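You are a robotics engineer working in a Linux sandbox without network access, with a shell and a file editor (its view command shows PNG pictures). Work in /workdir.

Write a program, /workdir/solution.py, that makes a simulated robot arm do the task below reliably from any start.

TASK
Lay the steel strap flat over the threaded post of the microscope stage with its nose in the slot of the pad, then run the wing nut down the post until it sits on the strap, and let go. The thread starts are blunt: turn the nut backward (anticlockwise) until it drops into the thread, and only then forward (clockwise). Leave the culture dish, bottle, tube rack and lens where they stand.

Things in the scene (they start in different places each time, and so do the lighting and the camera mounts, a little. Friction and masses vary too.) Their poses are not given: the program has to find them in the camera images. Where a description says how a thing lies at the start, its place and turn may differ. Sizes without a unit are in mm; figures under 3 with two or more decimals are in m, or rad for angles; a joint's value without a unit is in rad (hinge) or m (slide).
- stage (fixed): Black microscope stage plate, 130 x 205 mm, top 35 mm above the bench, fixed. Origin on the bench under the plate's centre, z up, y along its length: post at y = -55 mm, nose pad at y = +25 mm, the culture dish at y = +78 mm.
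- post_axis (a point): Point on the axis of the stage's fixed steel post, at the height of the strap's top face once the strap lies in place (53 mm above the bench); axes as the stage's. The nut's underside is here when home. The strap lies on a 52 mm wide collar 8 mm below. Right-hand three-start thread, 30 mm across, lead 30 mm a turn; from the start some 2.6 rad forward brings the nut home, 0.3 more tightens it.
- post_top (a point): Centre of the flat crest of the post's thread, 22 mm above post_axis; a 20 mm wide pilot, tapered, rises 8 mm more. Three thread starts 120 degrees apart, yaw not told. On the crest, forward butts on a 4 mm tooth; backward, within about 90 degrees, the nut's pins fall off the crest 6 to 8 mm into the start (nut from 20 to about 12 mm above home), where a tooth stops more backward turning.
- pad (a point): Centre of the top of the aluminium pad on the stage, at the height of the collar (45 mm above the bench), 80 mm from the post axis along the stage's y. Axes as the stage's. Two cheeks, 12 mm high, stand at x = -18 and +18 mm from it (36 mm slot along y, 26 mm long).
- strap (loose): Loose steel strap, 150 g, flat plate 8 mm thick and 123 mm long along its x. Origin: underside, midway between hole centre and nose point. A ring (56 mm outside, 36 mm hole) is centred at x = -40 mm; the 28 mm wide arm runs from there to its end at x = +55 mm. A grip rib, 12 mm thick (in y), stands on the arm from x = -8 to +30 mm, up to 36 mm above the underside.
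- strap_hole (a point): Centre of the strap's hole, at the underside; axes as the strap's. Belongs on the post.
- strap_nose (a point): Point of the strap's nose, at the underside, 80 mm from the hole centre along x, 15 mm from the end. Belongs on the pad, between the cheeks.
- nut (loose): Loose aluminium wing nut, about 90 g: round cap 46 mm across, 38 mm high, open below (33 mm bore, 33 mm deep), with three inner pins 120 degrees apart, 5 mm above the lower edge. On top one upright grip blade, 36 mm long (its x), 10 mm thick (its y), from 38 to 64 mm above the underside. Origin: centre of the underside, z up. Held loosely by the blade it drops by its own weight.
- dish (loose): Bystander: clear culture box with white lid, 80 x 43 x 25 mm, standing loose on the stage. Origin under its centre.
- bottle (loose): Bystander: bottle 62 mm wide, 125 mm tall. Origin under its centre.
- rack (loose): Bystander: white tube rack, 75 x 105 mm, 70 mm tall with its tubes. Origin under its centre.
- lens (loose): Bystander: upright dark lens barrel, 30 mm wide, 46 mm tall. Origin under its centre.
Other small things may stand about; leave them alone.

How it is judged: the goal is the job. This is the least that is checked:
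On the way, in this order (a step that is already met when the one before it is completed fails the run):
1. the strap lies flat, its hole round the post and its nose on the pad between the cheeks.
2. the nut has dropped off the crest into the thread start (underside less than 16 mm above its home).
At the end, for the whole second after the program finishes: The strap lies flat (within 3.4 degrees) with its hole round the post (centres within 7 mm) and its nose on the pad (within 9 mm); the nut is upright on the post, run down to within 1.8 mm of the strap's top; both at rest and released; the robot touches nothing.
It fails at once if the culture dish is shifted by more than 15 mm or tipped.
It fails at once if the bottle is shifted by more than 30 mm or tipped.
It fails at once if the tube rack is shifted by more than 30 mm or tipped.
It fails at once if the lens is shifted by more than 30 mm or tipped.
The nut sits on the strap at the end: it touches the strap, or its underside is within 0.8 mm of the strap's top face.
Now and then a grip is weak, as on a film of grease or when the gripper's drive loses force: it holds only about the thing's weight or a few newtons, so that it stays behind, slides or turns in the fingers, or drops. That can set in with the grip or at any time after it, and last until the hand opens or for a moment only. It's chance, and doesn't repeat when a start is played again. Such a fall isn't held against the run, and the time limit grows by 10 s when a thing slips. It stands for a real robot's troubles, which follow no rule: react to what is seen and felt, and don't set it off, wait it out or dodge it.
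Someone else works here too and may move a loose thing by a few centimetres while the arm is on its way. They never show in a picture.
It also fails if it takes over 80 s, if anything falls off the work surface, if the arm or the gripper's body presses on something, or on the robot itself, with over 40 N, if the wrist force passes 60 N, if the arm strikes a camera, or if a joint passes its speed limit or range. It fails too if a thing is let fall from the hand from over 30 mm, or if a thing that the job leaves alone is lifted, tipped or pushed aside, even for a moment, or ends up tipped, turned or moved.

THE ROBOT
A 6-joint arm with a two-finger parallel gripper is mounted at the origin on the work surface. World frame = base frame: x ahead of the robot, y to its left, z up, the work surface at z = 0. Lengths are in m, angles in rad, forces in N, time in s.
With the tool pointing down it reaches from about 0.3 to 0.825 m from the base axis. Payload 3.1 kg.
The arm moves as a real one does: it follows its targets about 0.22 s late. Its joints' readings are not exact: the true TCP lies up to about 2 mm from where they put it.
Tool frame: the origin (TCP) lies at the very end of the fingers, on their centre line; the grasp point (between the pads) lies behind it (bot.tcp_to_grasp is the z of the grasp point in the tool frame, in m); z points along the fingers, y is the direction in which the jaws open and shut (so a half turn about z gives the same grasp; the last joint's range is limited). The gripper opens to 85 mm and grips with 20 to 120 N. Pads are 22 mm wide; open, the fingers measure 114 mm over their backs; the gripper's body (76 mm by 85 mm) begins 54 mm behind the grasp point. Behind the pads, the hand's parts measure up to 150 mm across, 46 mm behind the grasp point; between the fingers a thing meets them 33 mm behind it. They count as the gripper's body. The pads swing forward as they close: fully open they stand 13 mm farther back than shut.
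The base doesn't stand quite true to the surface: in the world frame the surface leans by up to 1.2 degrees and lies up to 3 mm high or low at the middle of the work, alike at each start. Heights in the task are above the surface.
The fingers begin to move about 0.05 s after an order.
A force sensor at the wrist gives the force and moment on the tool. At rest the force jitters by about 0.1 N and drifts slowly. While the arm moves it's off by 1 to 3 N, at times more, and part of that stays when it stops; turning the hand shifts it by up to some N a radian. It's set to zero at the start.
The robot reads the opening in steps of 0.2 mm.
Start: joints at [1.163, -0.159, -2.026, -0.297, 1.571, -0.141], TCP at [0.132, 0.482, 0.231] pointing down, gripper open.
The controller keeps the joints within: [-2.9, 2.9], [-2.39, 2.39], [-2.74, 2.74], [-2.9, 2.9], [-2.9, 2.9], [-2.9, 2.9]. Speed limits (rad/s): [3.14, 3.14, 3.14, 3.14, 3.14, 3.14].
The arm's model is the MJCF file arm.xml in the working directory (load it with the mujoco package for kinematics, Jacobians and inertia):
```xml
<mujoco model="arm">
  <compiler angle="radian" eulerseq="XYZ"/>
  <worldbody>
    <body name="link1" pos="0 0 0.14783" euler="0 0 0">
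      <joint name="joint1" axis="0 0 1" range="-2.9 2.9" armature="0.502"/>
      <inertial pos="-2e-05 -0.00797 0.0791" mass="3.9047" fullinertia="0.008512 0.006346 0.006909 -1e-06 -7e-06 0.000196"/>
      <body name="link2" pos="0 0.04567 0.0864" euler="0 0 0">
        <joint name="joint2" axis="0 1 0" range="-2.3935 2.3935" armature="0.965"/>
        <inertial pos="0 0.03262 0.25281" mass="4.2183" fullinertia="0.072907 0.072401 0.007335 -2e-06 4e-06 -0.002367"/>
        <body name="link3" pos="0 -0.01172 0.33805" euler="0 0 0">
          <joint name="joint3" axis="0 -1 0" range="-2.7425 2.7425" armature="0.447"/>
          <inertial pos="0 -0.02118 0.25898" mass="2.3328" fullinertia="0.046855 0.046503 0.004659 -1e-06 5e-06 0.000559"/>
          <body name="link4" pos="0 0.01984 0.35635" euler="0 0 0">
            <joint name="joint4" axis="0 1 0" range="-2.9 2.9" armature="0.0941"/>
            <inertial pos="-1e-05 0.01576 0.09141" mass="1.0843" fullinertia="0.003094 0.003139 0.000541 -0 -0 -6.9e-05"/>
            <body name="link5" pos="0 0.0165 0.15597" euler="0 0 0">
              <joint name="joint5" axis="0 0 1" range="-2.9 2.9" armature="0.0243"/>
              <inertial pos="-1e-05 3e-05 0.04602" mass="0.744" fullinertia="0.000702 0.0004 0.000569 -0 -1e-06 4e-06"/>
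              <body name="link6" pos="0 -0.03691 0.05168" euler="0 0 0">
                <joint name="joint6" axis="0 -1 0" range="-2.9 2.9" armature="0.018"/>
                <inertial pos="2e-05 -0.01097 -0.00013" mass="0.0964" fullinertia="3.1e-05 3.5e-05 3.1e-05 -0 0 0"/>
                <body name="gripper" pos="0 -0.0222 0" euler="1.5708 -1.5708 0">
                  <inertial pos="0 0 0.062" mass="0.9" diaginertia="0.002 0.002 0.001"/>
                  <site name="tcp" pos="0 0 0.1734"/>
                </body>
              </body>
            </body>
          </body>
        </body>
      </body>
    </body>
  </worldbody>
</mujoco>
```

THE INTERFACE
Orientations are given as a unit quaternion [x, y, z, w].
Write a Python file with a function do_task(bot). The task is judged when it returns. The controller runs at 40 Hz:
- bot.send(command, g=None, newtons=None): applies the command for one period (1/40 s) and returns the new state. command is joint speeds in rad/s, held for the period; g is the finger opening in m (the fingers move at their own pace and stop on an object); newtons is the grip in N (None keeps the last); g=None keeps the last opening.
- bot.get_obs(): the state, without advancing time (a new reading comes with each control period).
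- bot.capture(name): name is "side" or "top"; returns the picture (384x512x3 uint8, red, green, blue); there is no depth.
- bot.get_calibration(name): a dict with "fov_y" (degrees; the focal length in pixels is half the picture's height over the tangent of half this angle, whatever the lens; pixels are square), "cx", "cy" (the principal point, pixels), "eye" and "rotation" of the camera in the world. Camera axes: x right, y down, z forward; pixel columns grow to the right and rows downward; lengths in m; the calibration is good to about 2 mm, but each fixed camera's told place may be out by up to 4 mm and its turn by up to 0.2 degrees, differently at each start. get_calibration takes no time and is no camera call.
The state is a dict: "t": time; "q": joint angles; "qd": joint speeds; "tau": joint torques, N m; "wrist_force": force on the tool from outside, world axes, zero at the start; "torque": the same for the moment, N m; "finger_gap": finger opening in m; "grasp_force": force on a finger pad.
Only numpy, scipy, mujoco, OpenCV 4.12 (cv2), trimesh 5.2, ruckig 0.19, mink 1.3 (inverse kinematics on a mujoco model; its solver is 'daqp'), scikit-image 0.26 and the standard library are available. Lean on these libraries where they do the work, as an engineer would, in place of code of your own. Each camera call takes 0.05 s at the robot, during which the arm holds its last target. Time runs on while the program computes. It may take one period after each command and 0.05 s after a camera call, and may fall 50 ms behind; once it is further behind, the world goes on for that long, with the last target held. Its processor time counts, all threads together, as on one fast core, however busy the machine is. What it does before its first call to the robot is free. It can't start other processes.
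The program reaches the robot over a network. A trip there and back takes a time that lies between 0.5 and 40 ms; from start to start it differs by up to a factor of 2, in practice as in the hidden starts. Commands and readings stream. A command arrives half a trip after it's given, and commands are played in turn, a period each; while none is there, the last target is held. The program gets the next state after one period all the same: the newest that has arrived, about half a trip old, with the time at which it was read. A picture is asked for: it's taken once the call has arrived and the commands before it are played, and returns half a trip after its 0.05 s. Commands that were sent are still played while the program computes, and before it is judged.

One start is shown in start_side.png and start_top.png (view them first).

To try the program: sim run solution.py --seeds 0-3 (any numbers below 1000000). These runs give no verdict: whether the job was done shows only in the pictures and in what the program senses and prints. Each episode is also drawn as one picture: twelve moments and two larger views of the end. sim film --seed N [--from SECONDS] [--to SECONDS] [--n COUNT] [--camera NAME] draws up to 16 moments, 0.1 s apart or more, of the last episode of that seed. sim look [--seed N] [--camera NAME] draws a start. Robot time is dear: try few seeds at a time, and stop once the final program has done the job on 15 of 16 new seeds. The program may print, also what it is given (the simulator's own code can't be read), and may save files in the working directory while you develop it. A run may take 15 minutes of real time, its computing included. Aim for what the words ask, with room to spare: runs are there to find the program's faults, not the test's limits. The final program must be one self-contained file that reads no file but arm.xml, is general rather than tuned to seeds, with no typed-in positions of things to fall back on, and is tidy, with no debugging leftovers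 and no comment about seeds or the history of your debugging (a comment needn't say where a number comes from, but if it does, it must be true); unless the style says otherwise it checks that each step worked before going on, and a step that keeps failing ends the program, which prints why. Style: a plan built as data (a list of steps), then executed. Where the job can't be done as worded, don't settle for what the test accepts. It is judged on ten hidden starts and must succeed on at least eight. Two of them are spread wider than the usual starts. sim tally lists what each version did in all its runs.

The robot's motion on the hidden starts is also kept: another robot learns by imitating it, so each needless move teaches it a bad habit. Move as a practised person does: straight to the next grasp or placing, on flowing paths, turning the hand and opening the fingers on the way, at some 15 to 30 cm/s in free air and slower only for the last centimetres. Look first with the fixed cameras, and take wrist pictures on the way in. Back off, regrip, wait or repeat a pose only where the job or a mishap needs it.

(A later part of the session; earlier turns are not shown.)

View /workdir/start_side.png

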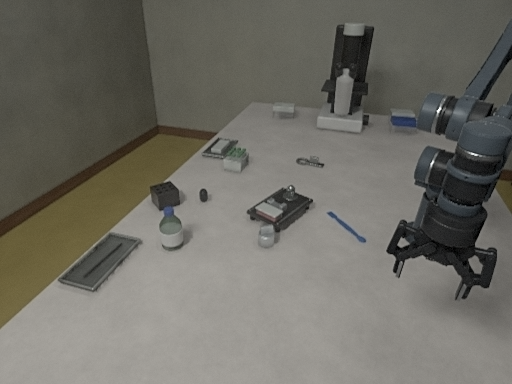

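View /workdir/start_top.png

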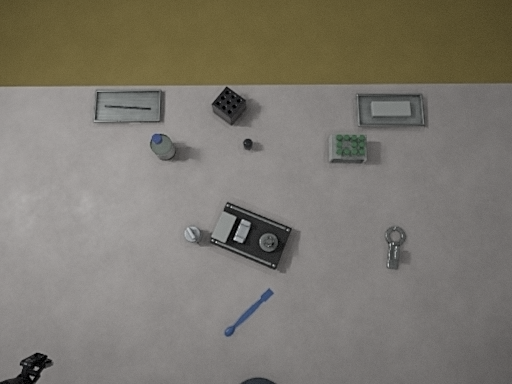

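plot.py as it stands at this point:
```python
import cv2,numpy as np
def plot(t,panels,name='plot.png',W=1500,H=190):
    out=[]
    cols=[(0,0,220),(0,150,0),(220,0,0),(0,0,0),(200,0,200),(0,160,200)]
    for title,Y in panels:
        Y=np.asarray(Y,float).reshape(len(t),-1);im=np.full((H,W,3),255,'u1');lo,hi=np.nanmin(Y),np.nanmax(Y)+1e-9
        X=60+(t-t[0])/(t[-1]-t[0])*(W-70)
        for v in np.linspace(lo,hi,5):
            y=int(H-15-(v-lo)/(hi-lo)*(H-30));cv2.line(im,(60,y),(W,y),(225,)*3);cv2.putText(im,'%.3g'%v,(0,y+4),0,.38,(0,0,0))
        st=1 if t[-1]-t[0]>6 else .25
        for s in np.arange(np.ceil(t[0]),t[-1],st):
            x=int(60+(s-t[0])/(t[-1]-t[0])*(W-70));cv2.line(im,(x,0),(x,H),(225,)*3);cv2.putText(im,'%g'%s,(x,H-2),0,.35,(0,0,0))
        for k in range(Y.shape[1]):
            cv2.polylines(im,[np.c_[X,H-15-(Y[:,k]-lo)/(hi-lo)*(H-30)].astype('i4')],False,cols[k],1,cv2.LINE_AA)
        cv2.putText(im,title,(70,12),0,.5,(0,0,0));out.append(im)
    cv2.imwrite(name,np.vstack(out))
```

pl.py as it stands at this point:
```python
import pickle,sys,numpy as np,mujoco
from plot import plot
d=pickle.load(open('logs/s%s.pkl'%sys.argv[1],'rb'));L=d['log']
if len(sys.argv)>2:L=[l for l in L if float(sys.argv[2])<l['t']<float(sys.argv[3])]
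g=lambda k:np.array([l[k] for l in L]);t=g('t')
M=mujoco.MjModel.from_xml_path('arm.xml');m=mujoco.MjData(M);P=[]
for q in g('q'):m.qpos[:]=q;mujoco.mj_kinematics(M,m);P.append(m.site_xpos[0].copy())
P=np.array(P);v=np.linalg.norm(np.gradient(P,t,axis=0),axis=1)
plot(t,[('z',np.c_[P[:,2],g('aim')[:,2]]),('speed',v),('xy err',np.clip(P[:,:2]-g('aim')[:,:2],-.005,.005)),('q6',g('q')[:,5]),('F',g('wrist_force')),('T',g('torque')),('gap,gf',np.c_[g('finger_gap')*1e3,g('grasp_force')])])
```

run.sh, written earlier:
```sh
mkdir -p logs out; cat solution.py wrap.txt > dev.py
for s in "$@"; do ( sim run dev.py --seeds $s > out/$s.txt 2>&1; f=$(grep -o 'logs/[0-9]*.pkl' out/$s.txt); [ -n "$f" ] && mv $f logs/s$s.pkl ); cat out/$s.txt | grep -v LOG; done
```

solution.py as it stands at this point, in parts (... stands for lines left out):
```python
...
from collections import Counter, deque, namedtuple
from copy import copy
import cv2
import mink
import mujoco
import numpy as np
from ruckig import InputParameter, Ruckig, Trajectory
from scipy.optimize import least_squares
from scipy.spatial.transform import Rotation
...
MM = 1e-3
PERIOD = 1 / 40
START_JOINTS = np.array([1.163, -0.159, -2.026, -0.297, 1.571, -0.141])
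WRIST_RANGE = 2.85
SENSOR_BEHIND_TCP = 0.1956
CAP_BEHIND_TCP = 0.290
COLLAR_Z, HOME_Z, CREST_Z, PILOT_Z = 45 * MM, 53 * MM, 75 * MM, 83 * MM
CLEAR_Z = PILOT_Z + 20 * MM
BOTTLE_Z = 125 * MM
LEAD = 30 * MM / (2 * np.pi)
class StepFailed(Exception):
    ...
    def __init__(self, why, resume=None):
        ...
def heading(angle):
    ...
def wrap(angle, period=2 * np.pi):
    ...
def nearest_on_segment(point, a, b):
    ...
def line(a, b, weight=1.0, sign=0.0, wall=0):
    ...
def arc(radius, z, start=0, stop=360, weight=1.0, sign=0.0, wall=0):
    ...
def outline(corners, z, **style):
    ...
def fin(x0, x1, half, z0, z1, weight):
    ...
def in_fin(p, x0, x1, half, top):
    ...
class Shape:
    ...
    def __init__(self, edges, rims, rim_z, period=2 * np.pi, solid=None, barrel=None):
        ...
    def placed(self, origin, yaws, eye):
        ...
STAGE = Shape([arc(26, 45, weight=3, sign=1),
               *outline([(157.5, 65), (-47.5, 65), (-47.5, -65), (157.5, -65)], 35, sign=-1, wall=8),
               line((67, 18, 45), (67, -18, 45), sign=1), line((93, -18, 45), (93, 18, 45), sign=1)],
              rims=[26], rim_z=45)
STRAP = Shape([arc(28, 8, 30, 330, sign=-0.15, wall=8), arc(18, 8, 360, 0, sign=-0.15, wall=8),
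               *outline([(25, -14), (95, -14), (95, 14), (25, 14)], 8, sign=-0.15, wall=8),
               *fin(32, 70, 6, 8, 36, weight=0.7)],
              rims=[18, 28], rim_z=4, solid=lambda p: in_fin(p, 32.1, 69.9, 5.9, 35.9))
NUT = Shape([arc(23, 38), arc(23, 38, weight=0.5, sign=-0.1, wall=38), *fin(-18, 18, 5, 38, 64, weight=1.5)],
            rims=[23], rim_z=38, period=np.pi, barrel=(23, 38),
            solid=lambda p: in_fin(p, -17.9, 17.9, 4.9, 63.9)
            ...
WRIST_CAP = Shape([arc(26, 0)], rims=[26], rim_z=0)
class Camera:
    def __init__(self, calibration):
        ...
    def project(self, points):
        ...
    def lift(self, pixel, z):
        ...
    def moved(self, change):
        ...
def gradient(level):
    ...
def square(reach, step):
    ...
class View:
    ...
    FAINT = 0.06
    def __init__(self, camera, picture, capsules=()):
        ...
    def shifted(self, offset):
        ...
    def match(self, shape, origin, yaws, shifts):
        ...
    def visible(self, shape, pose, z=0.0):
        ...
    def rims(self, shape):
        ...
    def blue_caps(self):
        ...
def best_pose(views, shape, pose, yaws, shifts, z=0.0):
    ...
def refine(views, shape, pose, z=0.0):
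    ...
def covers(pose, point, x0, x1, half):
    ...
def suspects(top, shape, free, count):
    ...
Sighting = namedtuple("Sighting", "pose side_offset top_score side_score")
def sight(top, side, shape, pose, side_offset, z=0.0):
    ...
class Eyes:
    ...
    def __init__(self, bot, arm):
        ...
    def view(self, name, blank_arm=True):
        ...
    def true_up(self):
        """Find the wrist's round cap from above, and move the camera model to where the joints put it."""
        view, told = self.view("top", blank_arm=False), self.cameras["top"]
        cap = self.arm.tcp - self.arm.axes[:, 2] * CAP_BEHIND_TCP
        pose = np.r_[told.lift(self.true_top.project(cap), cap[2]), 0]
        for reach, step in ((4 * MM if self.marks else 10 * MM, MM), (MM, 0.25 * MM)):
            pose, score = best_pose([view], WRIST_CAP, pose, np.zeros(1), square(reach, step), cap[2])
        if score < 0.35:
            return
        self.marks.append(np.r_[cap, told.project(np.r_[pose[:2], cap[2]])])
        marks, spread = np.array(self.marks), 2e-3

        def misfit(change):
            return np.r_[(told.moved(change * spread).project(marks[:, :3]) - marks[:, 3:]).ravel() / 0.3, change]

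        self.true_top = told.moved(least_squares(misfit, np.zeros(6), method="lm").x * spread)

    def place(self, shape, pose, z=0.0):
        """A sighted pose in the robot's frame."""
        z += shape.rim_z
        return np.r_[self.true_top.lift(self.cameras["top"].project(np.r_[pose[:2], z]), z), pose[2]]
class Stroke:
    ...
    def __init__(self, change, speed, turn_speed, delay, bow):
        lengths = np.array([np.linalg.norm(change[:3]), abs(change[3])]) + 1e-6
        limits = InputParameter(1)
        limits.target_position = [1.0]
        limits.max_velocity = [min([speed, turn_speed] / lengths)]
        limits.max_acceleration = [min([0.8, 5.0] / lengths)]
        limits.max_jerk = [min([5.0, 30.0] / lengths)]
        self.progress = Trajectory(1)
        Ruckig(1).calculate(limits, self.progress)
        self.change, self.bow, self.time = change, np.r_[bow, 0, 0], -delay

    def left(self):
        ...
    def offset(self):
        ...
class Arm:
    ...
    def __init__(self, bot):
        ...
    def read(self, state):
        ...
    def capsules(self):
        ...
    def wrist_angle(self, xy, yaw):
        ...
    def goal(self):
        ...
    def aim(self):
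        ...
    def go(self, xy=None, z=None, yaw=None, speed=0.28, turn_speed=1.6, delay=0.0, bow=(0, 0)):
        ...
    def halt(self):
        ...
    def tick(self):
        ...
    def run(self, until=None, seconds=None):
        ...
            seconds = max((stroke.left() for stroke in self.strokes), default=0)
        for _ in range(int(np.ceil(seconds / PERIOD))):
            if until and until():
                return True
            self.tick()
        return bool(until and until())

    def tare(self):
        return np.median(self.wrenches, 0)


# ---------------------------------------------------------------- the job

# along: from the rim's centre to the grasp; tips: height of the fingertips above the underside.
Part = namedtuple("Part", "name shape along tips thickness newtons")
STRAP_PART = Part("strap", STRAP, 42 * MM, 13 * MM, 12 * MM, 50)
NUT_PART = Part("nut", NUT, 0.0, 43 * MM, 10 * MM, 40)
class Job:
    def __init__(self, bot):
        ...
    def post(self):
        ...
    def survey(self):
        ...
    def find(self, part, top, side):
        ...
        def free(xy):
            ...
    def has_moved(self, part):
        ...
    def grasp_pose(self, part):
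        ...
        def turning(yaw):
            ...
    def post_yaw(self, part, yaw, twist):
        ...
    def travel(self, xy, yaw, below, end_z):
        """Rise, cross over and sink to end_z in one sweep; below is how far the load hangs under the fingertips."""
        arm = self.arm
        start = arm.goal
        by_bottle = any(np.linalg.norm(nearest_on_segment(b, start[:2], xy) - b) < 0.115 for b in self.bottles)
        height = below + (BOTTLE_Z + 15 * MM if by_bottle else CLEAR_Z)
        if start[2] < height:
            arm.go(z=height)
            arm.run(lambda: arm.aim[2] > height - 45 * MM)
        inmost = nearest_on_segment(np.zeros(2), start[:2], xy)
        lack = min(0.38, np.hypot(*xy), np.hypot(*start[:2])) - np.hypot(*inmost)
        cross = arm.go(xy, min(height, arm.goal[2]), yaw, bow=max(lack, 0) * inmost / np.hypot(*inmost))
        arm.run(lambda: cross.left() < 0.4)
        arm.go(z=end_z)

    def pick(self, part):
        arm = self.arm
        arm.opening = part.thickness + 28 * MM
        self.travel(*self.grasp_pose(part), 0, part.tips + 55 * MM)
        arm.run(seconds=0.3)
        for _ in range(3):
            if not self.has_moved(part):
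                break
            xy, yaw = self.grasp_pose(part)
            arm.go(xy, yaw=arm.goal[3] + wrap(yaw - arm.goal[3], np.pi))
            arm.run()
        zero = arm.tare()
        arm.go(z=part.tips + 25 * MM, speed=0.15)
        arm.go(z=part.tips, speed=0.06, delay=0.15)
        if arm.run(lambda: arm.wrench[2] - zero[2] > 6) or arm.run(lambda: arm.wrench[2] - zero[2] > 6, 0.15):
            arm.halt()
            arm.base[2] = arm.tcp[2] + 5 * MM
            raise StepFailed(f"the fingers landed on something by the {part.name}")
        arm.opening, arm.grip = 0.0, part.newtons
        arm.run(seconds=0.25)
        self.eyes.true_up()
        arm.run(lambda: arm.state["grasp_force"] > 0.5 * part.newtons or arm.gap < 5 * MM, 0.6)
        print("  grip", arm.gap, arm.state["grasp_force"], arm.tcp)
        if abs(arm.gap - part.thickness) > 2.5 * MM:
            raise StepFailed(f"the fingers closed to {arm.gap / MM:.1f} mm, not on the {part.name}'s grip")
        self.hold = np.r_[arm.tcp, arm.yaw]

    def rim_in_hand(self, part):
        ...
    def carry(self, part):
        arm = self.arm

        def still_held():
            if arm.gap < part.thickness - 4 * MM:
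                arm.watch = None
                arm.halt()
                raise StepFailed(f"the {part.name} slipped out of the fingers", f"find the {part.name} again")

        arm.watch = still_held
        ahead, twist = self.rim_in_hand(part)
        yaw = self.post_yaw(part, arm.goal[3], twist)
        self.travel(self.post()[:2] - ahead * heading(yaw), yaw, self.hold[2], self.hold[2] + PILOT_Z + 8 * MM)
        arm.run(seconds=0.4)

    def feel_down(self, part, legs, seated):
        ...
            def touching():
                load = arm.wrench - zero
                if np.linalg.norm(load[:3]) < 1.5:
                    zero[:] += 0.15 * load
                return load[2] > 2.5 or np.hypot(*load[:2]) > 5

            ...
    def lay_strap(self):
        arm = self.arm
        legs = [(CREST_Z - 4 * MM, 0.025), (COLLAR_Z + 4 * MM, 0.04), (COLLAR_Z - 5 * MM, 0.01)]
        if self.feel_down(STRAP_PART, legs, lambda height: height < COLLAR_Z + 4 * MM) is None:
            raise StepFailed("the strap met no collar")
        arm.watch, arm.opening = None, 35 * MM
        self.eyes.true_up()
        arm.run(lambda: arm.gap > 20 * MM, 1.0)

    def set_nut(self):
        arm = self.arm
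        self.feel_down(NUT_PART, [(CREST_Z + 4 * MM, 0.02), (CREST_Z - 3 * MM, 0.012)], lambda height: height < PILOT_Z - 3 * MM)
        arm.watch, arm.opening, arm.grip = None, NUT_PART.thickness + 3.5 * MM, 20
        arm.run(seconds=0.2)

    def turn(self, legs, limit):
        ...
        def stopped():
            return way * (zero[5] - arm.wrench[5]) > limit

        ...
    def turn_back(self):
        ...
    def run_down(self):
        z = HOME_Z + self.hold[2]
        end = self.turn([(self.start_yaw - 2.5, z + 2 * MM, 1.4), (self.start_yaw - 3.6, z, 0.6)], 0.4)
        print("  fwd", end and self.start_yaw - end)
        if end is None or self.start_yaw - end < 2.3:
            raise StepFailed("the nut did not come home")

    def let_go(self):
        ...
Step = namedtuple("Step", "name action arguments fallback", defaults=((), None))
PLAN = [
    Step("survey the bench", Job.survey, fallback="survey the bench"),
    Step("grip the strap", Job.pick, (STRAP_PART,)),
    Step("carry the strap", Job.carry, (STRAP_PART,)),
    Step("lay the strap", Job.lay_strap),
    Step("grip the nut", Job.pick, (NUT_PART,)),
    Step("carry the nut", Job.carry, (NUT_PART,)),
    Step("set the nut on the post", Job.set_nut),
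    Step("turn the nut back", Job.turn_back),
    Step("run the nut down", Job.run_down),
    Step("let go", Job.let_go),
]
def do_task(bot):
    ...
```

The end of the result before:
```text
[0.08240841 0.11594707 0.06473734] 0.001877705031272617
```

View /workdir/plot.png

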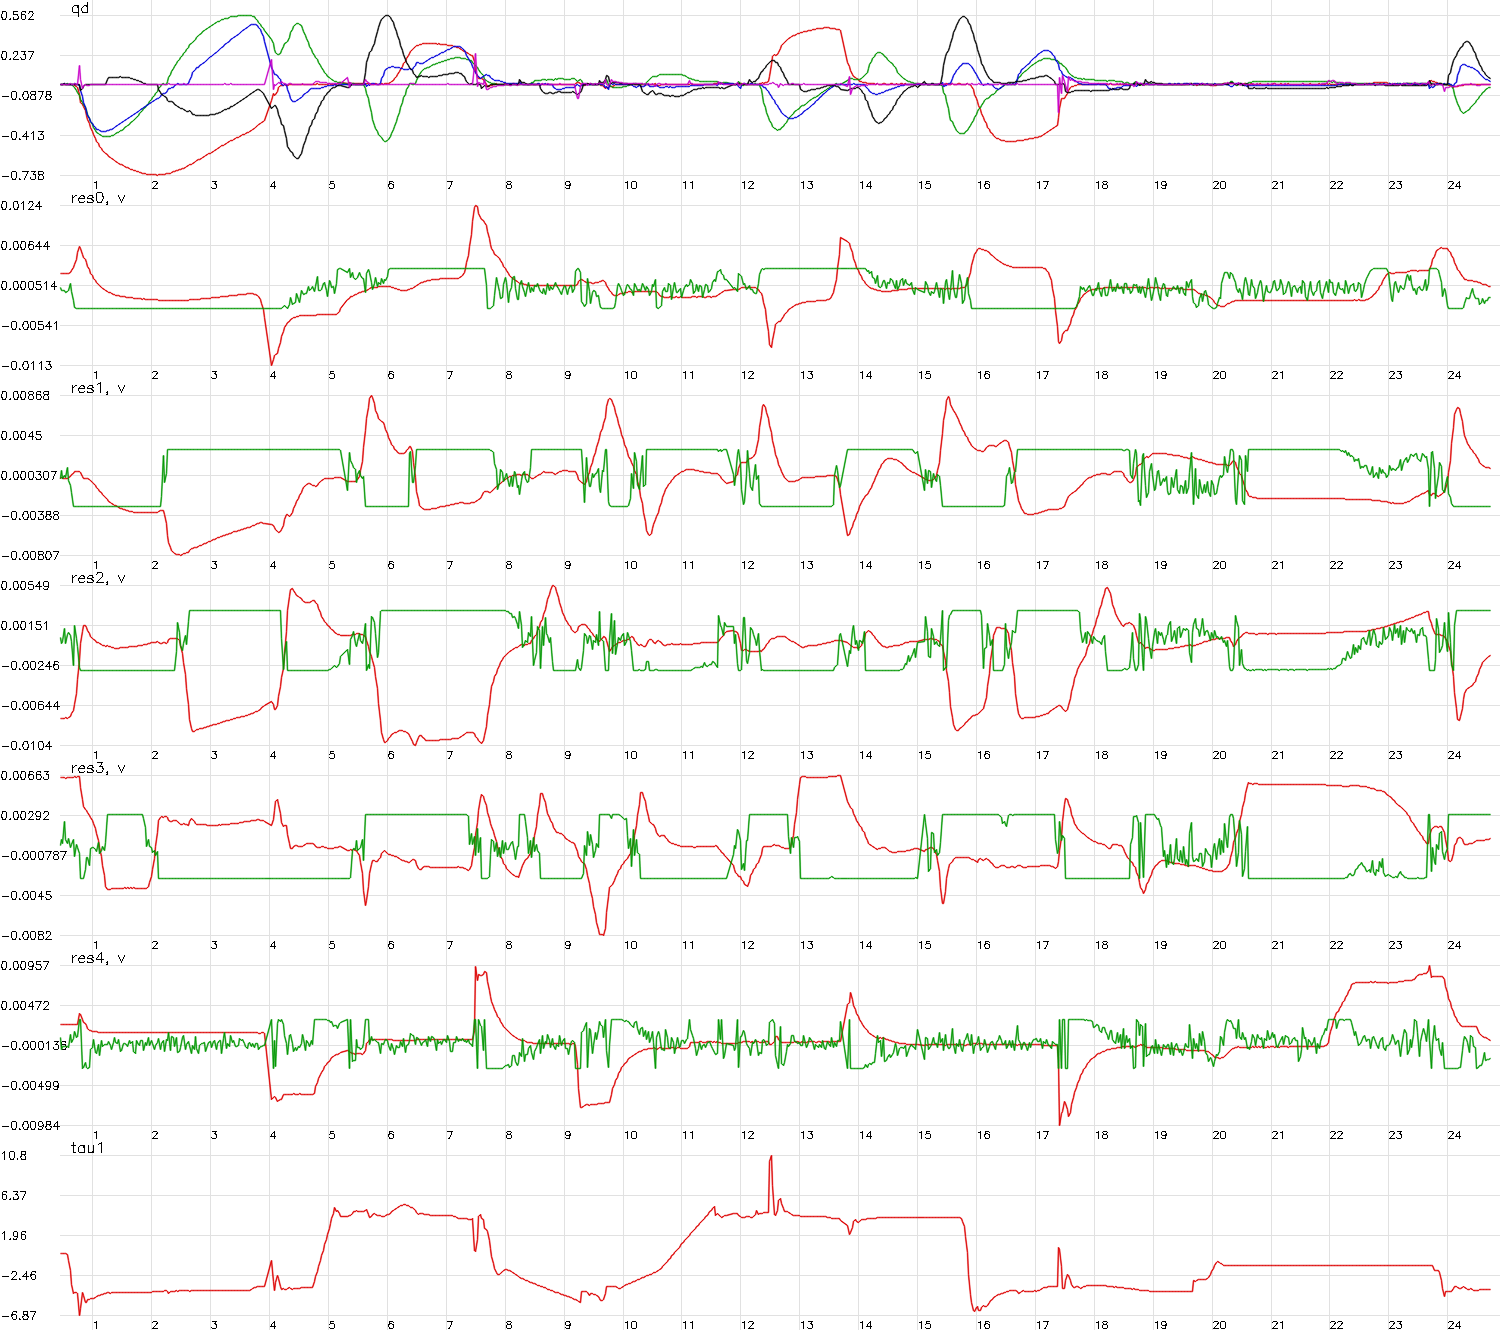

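```bash
cd /workdir; python - <<'E'
s=open('solution.py').read()
def rep(a,b):
    global s
    assert s.count(a)==1,(a,s.count(a)); s=s.replace(a,b)
rep("min([0.8, 5.0] / lengths)","min([push, 5.0] / lengths)")
rep("min([5.0, 30.0] / lengths)","min([5 * push, 30.0] / lengths)")
rep("        limits = InputParameter(1)\n","        push = 0.5 if np.hypot(*change[:2]) > abs(change[2]) else 0.9\n        limits = InputParameter(1)\n")
rep('''    def tare(self):
''','''    def felt(self):
        """The wrench, rid of the single spikes that the gears' play causes."""
        return np.median(list(self.wrenches)[-3:], 0)

    def tare(self):
''')
rep("                load = arm.wrench - zero\n","                load = arm.felt() - zero\n")
rep("return load[2] > 2.5 or","return load[2] > 2.2 or")
rep("lambda: arm.wrench[2] - zero[2] > 6) or arm.run(lambda: arm.wrench[2] - zero[2] > 6","lambda: arm.felt()[2] - zero[2] > 6) or arm.run(lambda: arm.felt()[2] - zero[2] > 6")
rep("cross.left() < 0.4","cross.left() < 0.5")
rep('''        arm.run(seconds=0.4)

''','''        arm.run(seconds=0.75)
        self.eyes.true_up()
        ahead, _ = self.rim_in_hand(part)
        xy = self.post()[:2] - ahead * heading(yaw)
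        print("  trim", (xy - arm.goal[:2]) / MM, (arm.tcp - arm.aim[:3]) / MM)
        arm.go(xy)

''')
rep("        self.true_top = told.moved(least","        print('  cap', round(float(score), 2), (self.true_top.project(cap) - marks[-1, 3:]))\n        self.true_top = told.moved(least")
rep("NUT_PART.thickness + 3.5 * MM","NUT_PART.thickness + 5 * MM")
rep('''            return way * (zero[5] - arm.wrench[5]) > limit
''','''            load = arm.felt() - zero
            push = np.array([-load[4] / SENSOR_BEHIND_TCP, load[3] / SENSOR_BEHIND_TCP, load[2]])
            arm.base[:3] += (push - np.clip(push, -1.5, 1.5)) * 0.5 * MM * PERIOD
            return -way * load[5] > limit
''')
rep("(COLLAR_Z - 5 * MM, 0.01)","(COLLAR_Z - 8 * MM, 0.01)")
rep("self.start_yaw - 2.5, z + 2 * MM, 1.4), (self.start_yaw - 3.6, z, 0.6)]","self.start_yaw - 2.8, z + 2 * MM, 1.5), (self.start_yaw - 3.8, z, 0.7)]")
open('solution.py','w').write(s)
E
bash run.sh 1 2 3 4 5 6 | grep -v -e Sighting -e drawn -e '1 run' -e printed
```

```text
seed 1: ran (26.25 s, 0.26 s of it while the program computed)
  peaks (forces smoothed over 0.04 s; joint_speed as a share of its limit): {'wrist_N': 8.03, 'joint_speed': 0.47}
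    0.0 survey the bench
    0.14 grip the strap
      relook 2.76 0.5320231 0.5377738 1.0
      cap 0.67 [ 2.0004 -1.1993]
      grip 0.01071 52.98977315425873 [0.5704 0.342  0.0136]
    4.04 carry the strap
      cap 0.56 [ 0.5775 -1.019 ]
      trim [ 1.9518 -1.8379] [-1.9716  1.4506 -0.8869]
    7.38 lay the strap
      touch 9.7 0.04392655035036 [-2.0212  0.2508  4.4465] [-0.0478  0.0475] err [ 0.0005 -0.0007]
      cap 0.51 [ 0.1063 -0.5351]
    9.95 grip the nut
      relook 12.31 0.32323533 0.37210968 1.0
      cap 0.6 [0.6173 0.5392]
      grip 0.009044 42.46030569076538 [ 0.5347 -0.3885  0.0433]
    13.59 carry the nut
      cap 0.65 [-0.2346  0.4635]
      trim [-0.1254  0.0723] [-0.9298  0.8935 -0.0781]
    16.7 set the nut on the post
      touch 17.82 0.07861188557647586 [-2.0172  0.505   6.4553] [-0.0036 -0.0172] err [0.001  0.0002]
    18.02 turn the nut back
      back 1.3595239353046522
    20.15 run the nut down
      fwd None
    failed the nut did not come home
seed 2: ran (27.26 s, 0.39 s of it while the program computed)
  peaks (forces smoothed over 0.04 s; joint_speed as a share of its limit): {'wrist_N': 6.54, 'joint_speed': 0.47}; upsets: ['strap was moved 19 mm at 3.3 s']
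    0.0 survey the bench
    0.15 grip the strap
      relook 3.84 0.06812006 0.4191896 1.0
      moved [ 0.015  -0.0085 -0.0107] 0.4442215 [np.float64(1.0), np.float64(0.11693265394552611)]
      relook 4.81 0.3694699 0.3756956 1.0
      cap 0.58 [-0.1832  1.3703]
      grip 0.010948000000000001 52.66005098819733 [ 0.5483 -0.2002  0.0134]
    6.08 carry the strap
      cap 0.54 [-0.5933  0.666 ]
      trim [-1.1133  0.19  ] [-1.1209  0.8744 -0.5113]
    8.34 lay the strap
      touch 10.59 0.04485581233045968 [-1.1237 -0.0088  4.4065] [0.0035 0.045 ] err [ 0.0007 -0.0007]
      cap 0.49 [0.1116 0.0024]
    10.82 grip the nut
      relook 12.95 0.379356 0.35719165 1.0
      cap 0.61 [1.011  0.3607]
      grip 0.009044 44.18862283229828 [0.4629 0.3213 0.0434]
    14.23 carry the nut
      cap 0.58 [-0.3658  0.2277]
      trim [-0.0574  0.1288] [-0.6707  0.3399 -0.2566]
    17.32 set the nut on the post
      touch 18.52 0.07714903057759434 [ 0.1199 -0.6228  1.9202] [ 0.0243 -0.0422] err [ 0.0002 -0.0005]
    18.72 turn the nut back
      back 1.431487830804099
    20.92 run the nut down
      fwd 3.663904529989476
    24.64 let go
seed 3: ran (26.14 s, 0.38 s of it while the program computed)
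  peaks (forces smoothed over 0.04 s; joint_speed as a share of its limit): {'wrist_N': 11.25, 'joint_speed': 0.47}; upsets: ['strap was moved 25 mm at 1.3 s']
    0.0 survey the bench
    0.16 grip the strap
      relook 2.23 0.10877684 0.46499193 1.0
      moved [-0.0125  0.0205 -0.0504] 0.68245953 [np.float64(1.0), np.float64(0.5277653116214753)]
      relook 3.27 0.42141873 0.46347848 0.9101136679316668
      cap 0.64 [-0.687   0.3171]
      grip 0.010948000000000001 52.976083159446716 [0.4156 0.4109 0.0134]
    4.55 carry the strap
      cap 0.61 [-0.3733  0.5738]
      trim [-0.8563  0.1124] [-0.7773  0.1801 -0.2913]
    7.63 lay the strap
      touch 10.08 0.04314486341335849 [-1.1134  0.2731  5.3937] [-0.021  -0.0028] err [ 0.001  -0.0001]
      cap 0.61 [-0.6798  0.0965]
    10.35 grip the nut
      relook 12.03 0.34480533 0.3420262 1.0
      cap 0.56 [-0.5683 -0.4538]
      grip 0.009044 44.17205572128296 [ 0.5471 -0.195   0.0435]
    13.32 carry the nut
      cap 0.61 [-0.4916 -0.1301]
      trim [-0.0549  0.0998] [-0.4036 -0.2762 -0.1399]
    15.61 set the nut on the post
      touch 16.38 0.08533199904368871 [-1.45    0.4126  7.3737] [-0.0096 -0.0099] err [ 0.0024 -0.0003]
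      touch 17.93 0.0800565357086099 [ 4.2067 -0.5549  2.1429] [0.0122 0.0146] err [ 0.001  -0.0006]
      touch 19.01 0.07786826335279631 [-1.6207 -0.396   4.8807] [0.0126 0.0152] err [-0.0017 -0.0005]
    19.21 turn the nut back
      back 0.3346068952651556
    20.03 run the nut down
      fwd None
    failed the nut did not come home
seed 4: ran (24.1 s, 0.23 s of it while the program computed)
  peaks (forces smoothed over 0.04 s; joint_speed as a share of its limit): {'wrist_N': 10.93, 'joint_speed': 0.47}
    0.0 survey the bench
    0.17 grip the strap
      relook 2.26 0.42063683 0.4481367 1.0
      cap 0.67 [-0.8252 -0.5642]
      grip 0.010948000000000001 53.284209966659546 [0.4187 0.3664 0.0138]
    3.55 carry the strap
      cap 0.55 [-0.2487 -1.7938]
      trim [3.4858 0.788 ] [-0.7916  0.4385 -0.307 ]
    6.77 lay the strap
      touch 9.04 0.04481429072341614 [-0.7246  0.1644  4.5256] [0.0035 0.0536] err [ 0.0006 -0.0001]
      cap 0.5 [ 0.5711 -0.787 ]
    9.32 grip the nut
      relook 10.84 0.28213236 0.2947202 1.0
      cap 0.65 [0.3584 0.3438]
      grip 0.009044 44.16515350341797 [ 0.4752 -0.2737  0.0435]
    12.13 carry the nut
      cap 0.58 [-0.1263 -0.0014]
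      trim [0.0192 0.0354] [ 0.2025 -0.2454  1.1934]
    14.32 set the nut on the post
      touch 15.88 0.07292928129887274 [-0.7698  0.2996  3.6725] [-0.0012 -0.0031] err [ 0.0003 -0.0003]
    16.07 turn the nut back
      back 0.9794121593940244
    17.73 run the nut down
      fwd 3.640433415775368
    21.43 let go
seed 5: ran (26.23 s, 0.21 s of it while the program computed)
  peaks (forces smoothed over 0.04 s; joint_speed as a share of its limit): {'wrist_N': 6.73, 'joint_speed': 0.52}
    0.0 survey the bench
    0.17 grip the strap
      relook 4.24 0.4548806 0.48572254 1.0
      cap 0.58 [-0.079  -1.0766]
      grip 0.010948000000000001 52.353973388671875 [ 0.5294 -0.3132  0.0135]
    5.53 carry the strap
      cap 0.5 [ 0.2392 -0.3544]
      trim [0.6275 0.0553] [-1.7427  3.0407 -0.7132]
    8.38 lay the strap
      touch 10.62 0.04526430591353903 [-0.8162  0.5464  5.423 ] [-0.0192  0.0153] err [ 0.0009 -0.0009]
      cap 0.53 [-1.1394  0.9044]
    10.9 grip the nut
      relook 12.88 0.36717227 0.39779496 1.0
      cap 0.65 [0.653  1.0409]
      grip 0.009044 43.595303893089294 [0.4379 0.2968 0.0432]
    14.17 carry the nut
      cap 0.56 [ 0.8764 -0.0093]
      trim [ 0.0002 -0.1816] [-0.6584  0.1989 -0.2143]
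    16.98 set the nut on the post
    18.76 turn the nut back
      back 0.4975514387356134
      fwd 3.670784415145028
    23.56 let go
seed 6: ran (27.5 s, 0.23 s of it while the program computed)
  peaks (forces smoothed over 0.04 s; joint_speed as a share of its limit): {'wrist_N': 7.22, 'joint_speed': 0.47}
    0.0 survey the bench
    0.17 grip the strap
      relook 3.88 0.43379018 0.45639116 1.0
      cap 0.67 [-0.6011 -1.2639]
      grip 0.010948000000000001 53.15392255783081 [ 0.4116 -0.2454  0.0139]
    5.17 carry the strap
      cap 0.55 [0.1072 0.4622]
      trim [-0.689  -0.4007] [-2.8625  4.5233 -2.0739]
    8.62 lay the strap
      touch 10.99 0.04405906053586156 [-0.8927  0.5159  5.0536] [-0.0181  0.0121] err [ 0.0009 -0.0006]
      cap 0.5 [-0.2132 -0.5514]
    11.27 grip the nut
      relook 13.32 0.28327498 0.37127656 1.0
      cap 0.68 [-0.2599  0.3586]
      grip 0.009044 43.672279715538025 [0.3554 0.2757 0.0435]
    14.61 carry the nut
      cap 0.52 [-0.3683 -0.2437]
      trim [0.0701 0.0815] [-1.1548 -0.2796 -0.4484]
    17.62 set the nut on the post
    19.4 turn the nut back
      back 1.0806460653264438
    21.18 run the nut down
      fwd 3.601839643030649
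    24.82 let go
```

```bash
cd /workdir; cat > pt.py <<'E'
import pickle,sys,numpy as np
from plot import plot
import cv2
out=[]
for s in sys.argv[1:]:
    L=pickle.load(open('logs/s%s.pkl'%s,'rb'))['log'];g=lambda k:np.array([l[k] for l in L])
    i=[k for k,l in enumerate(L) if l['g'] and .0125<l['g']<.018];L=L[i[0]-20:i[-1]+20];t=g('t');q=g('q')[:,5]
    plot(t,[('seed %s  q6/10, Tz, gf/50, Fz/20, gap'%s,np.c_[(q-q.min())/10,g('torque')[:,2],g('grasp_force').clip(0,25)/50,g('wrist_force')[:,2]/20,np.clip(g('finger_gap')*100-1.5,-.1,.3)])],'tmp.png',H=260);out.append(cv2.imread('tmp.png'))
cv2.imwrite('plot.png',np.vstack(out))
E
python pt.py 1 2 3 4 5 6
```

View /workdir/plot.png

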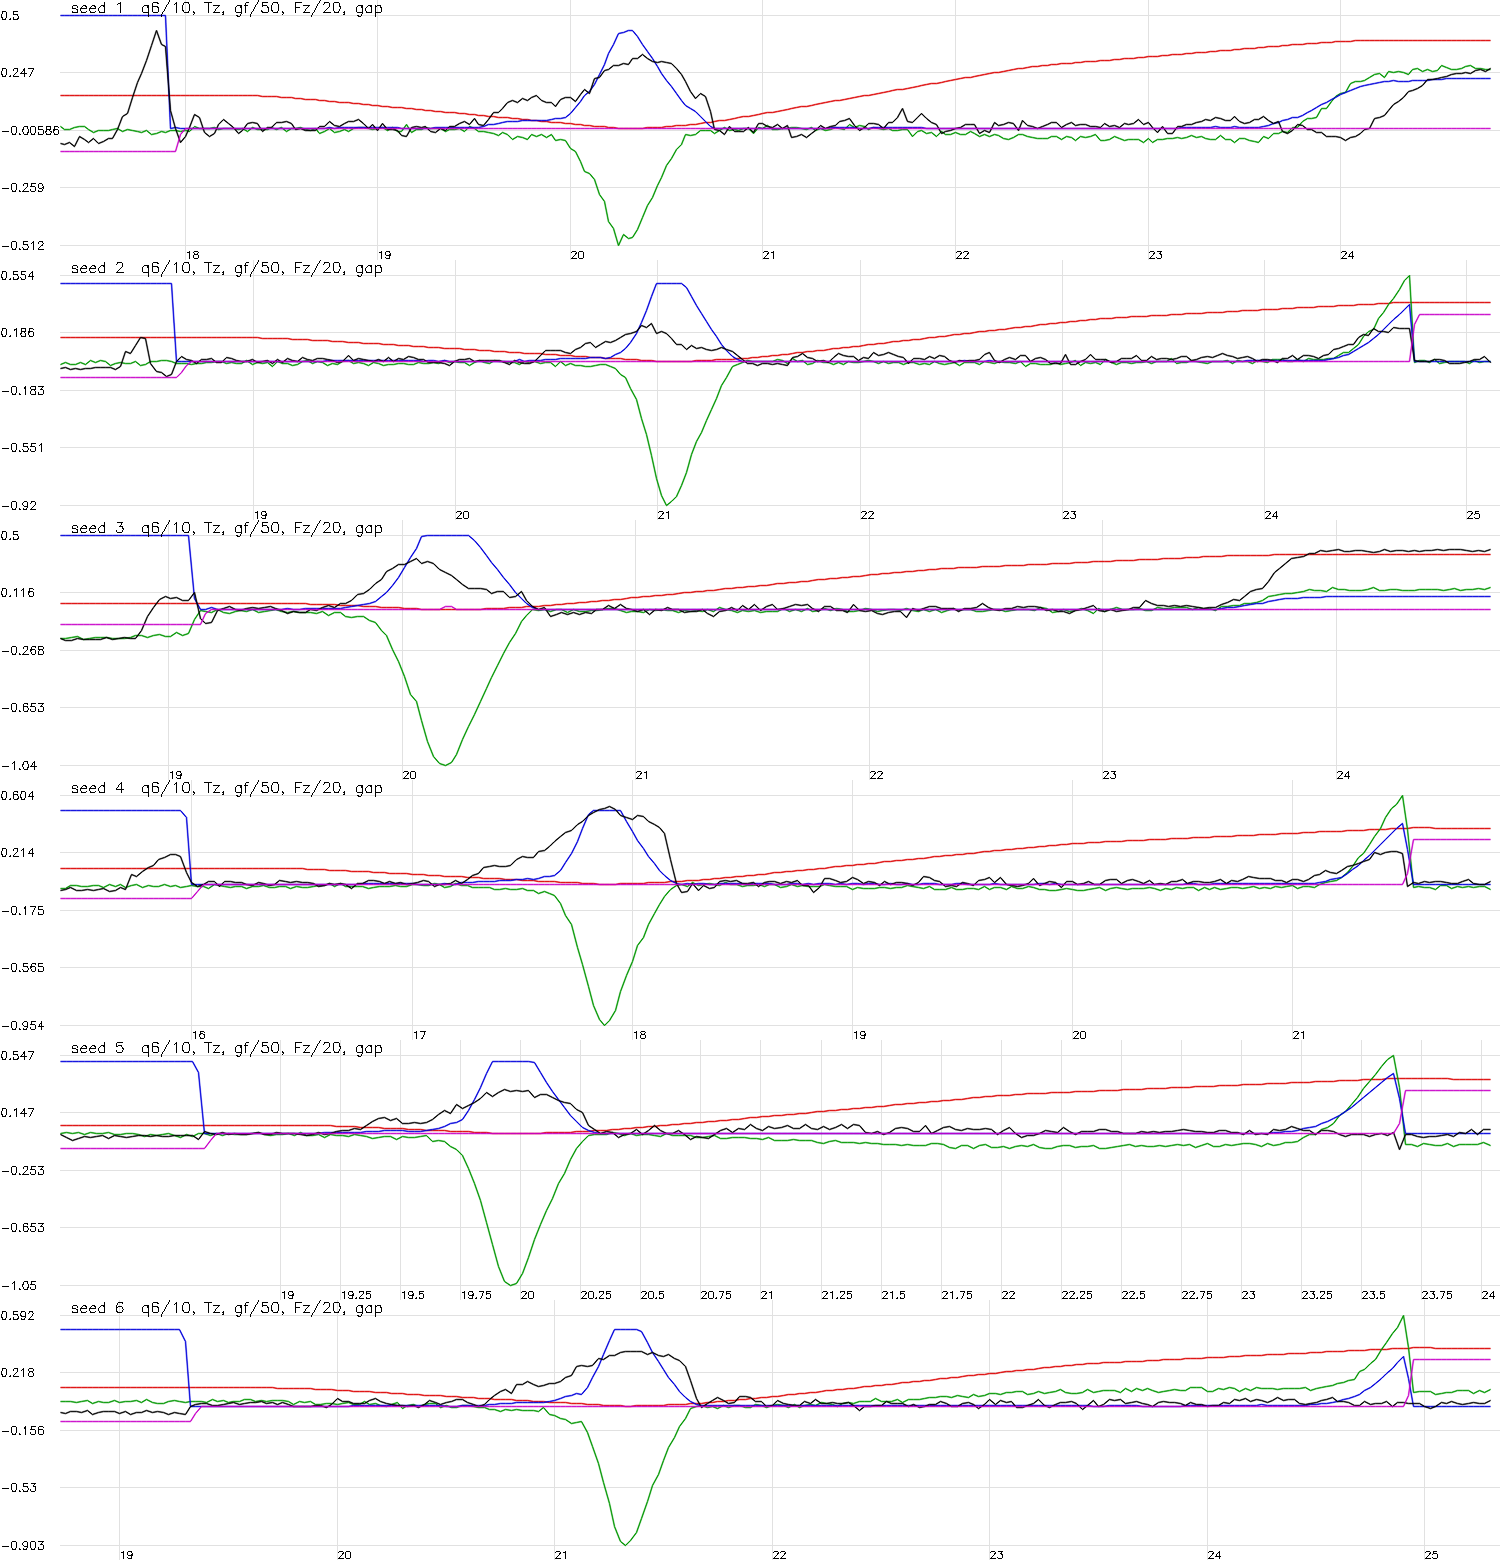

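```bash
cd /workdir; python pl.py 3 12 20; cat > pp.py <<'E'
import pickle,sys,numpy as np,cv2
d=pickle.load(open('logs/s%s.pkl'%sys.argv[1],'rb'));o=[]
for n,p,ob in d['pics']:
    c=p[90:330,90:450,::-1].copy();cv2.putText(c,'%s %.1f'%(n,ob['t']),(3,14),0,.5,(0,255,255));o.append(c)
while len(o)%4:o.append(o[0]*0)
cv2.imwrite('pp.png',cv2.convertScaleAbs(np.vstack([np.hstack(o[i:i+4]) for i in range(0,len(o),4)]),alpha=1.3))
E
python pp.py 3
```

View /workdir/plot.png

View /workdir/pp.png

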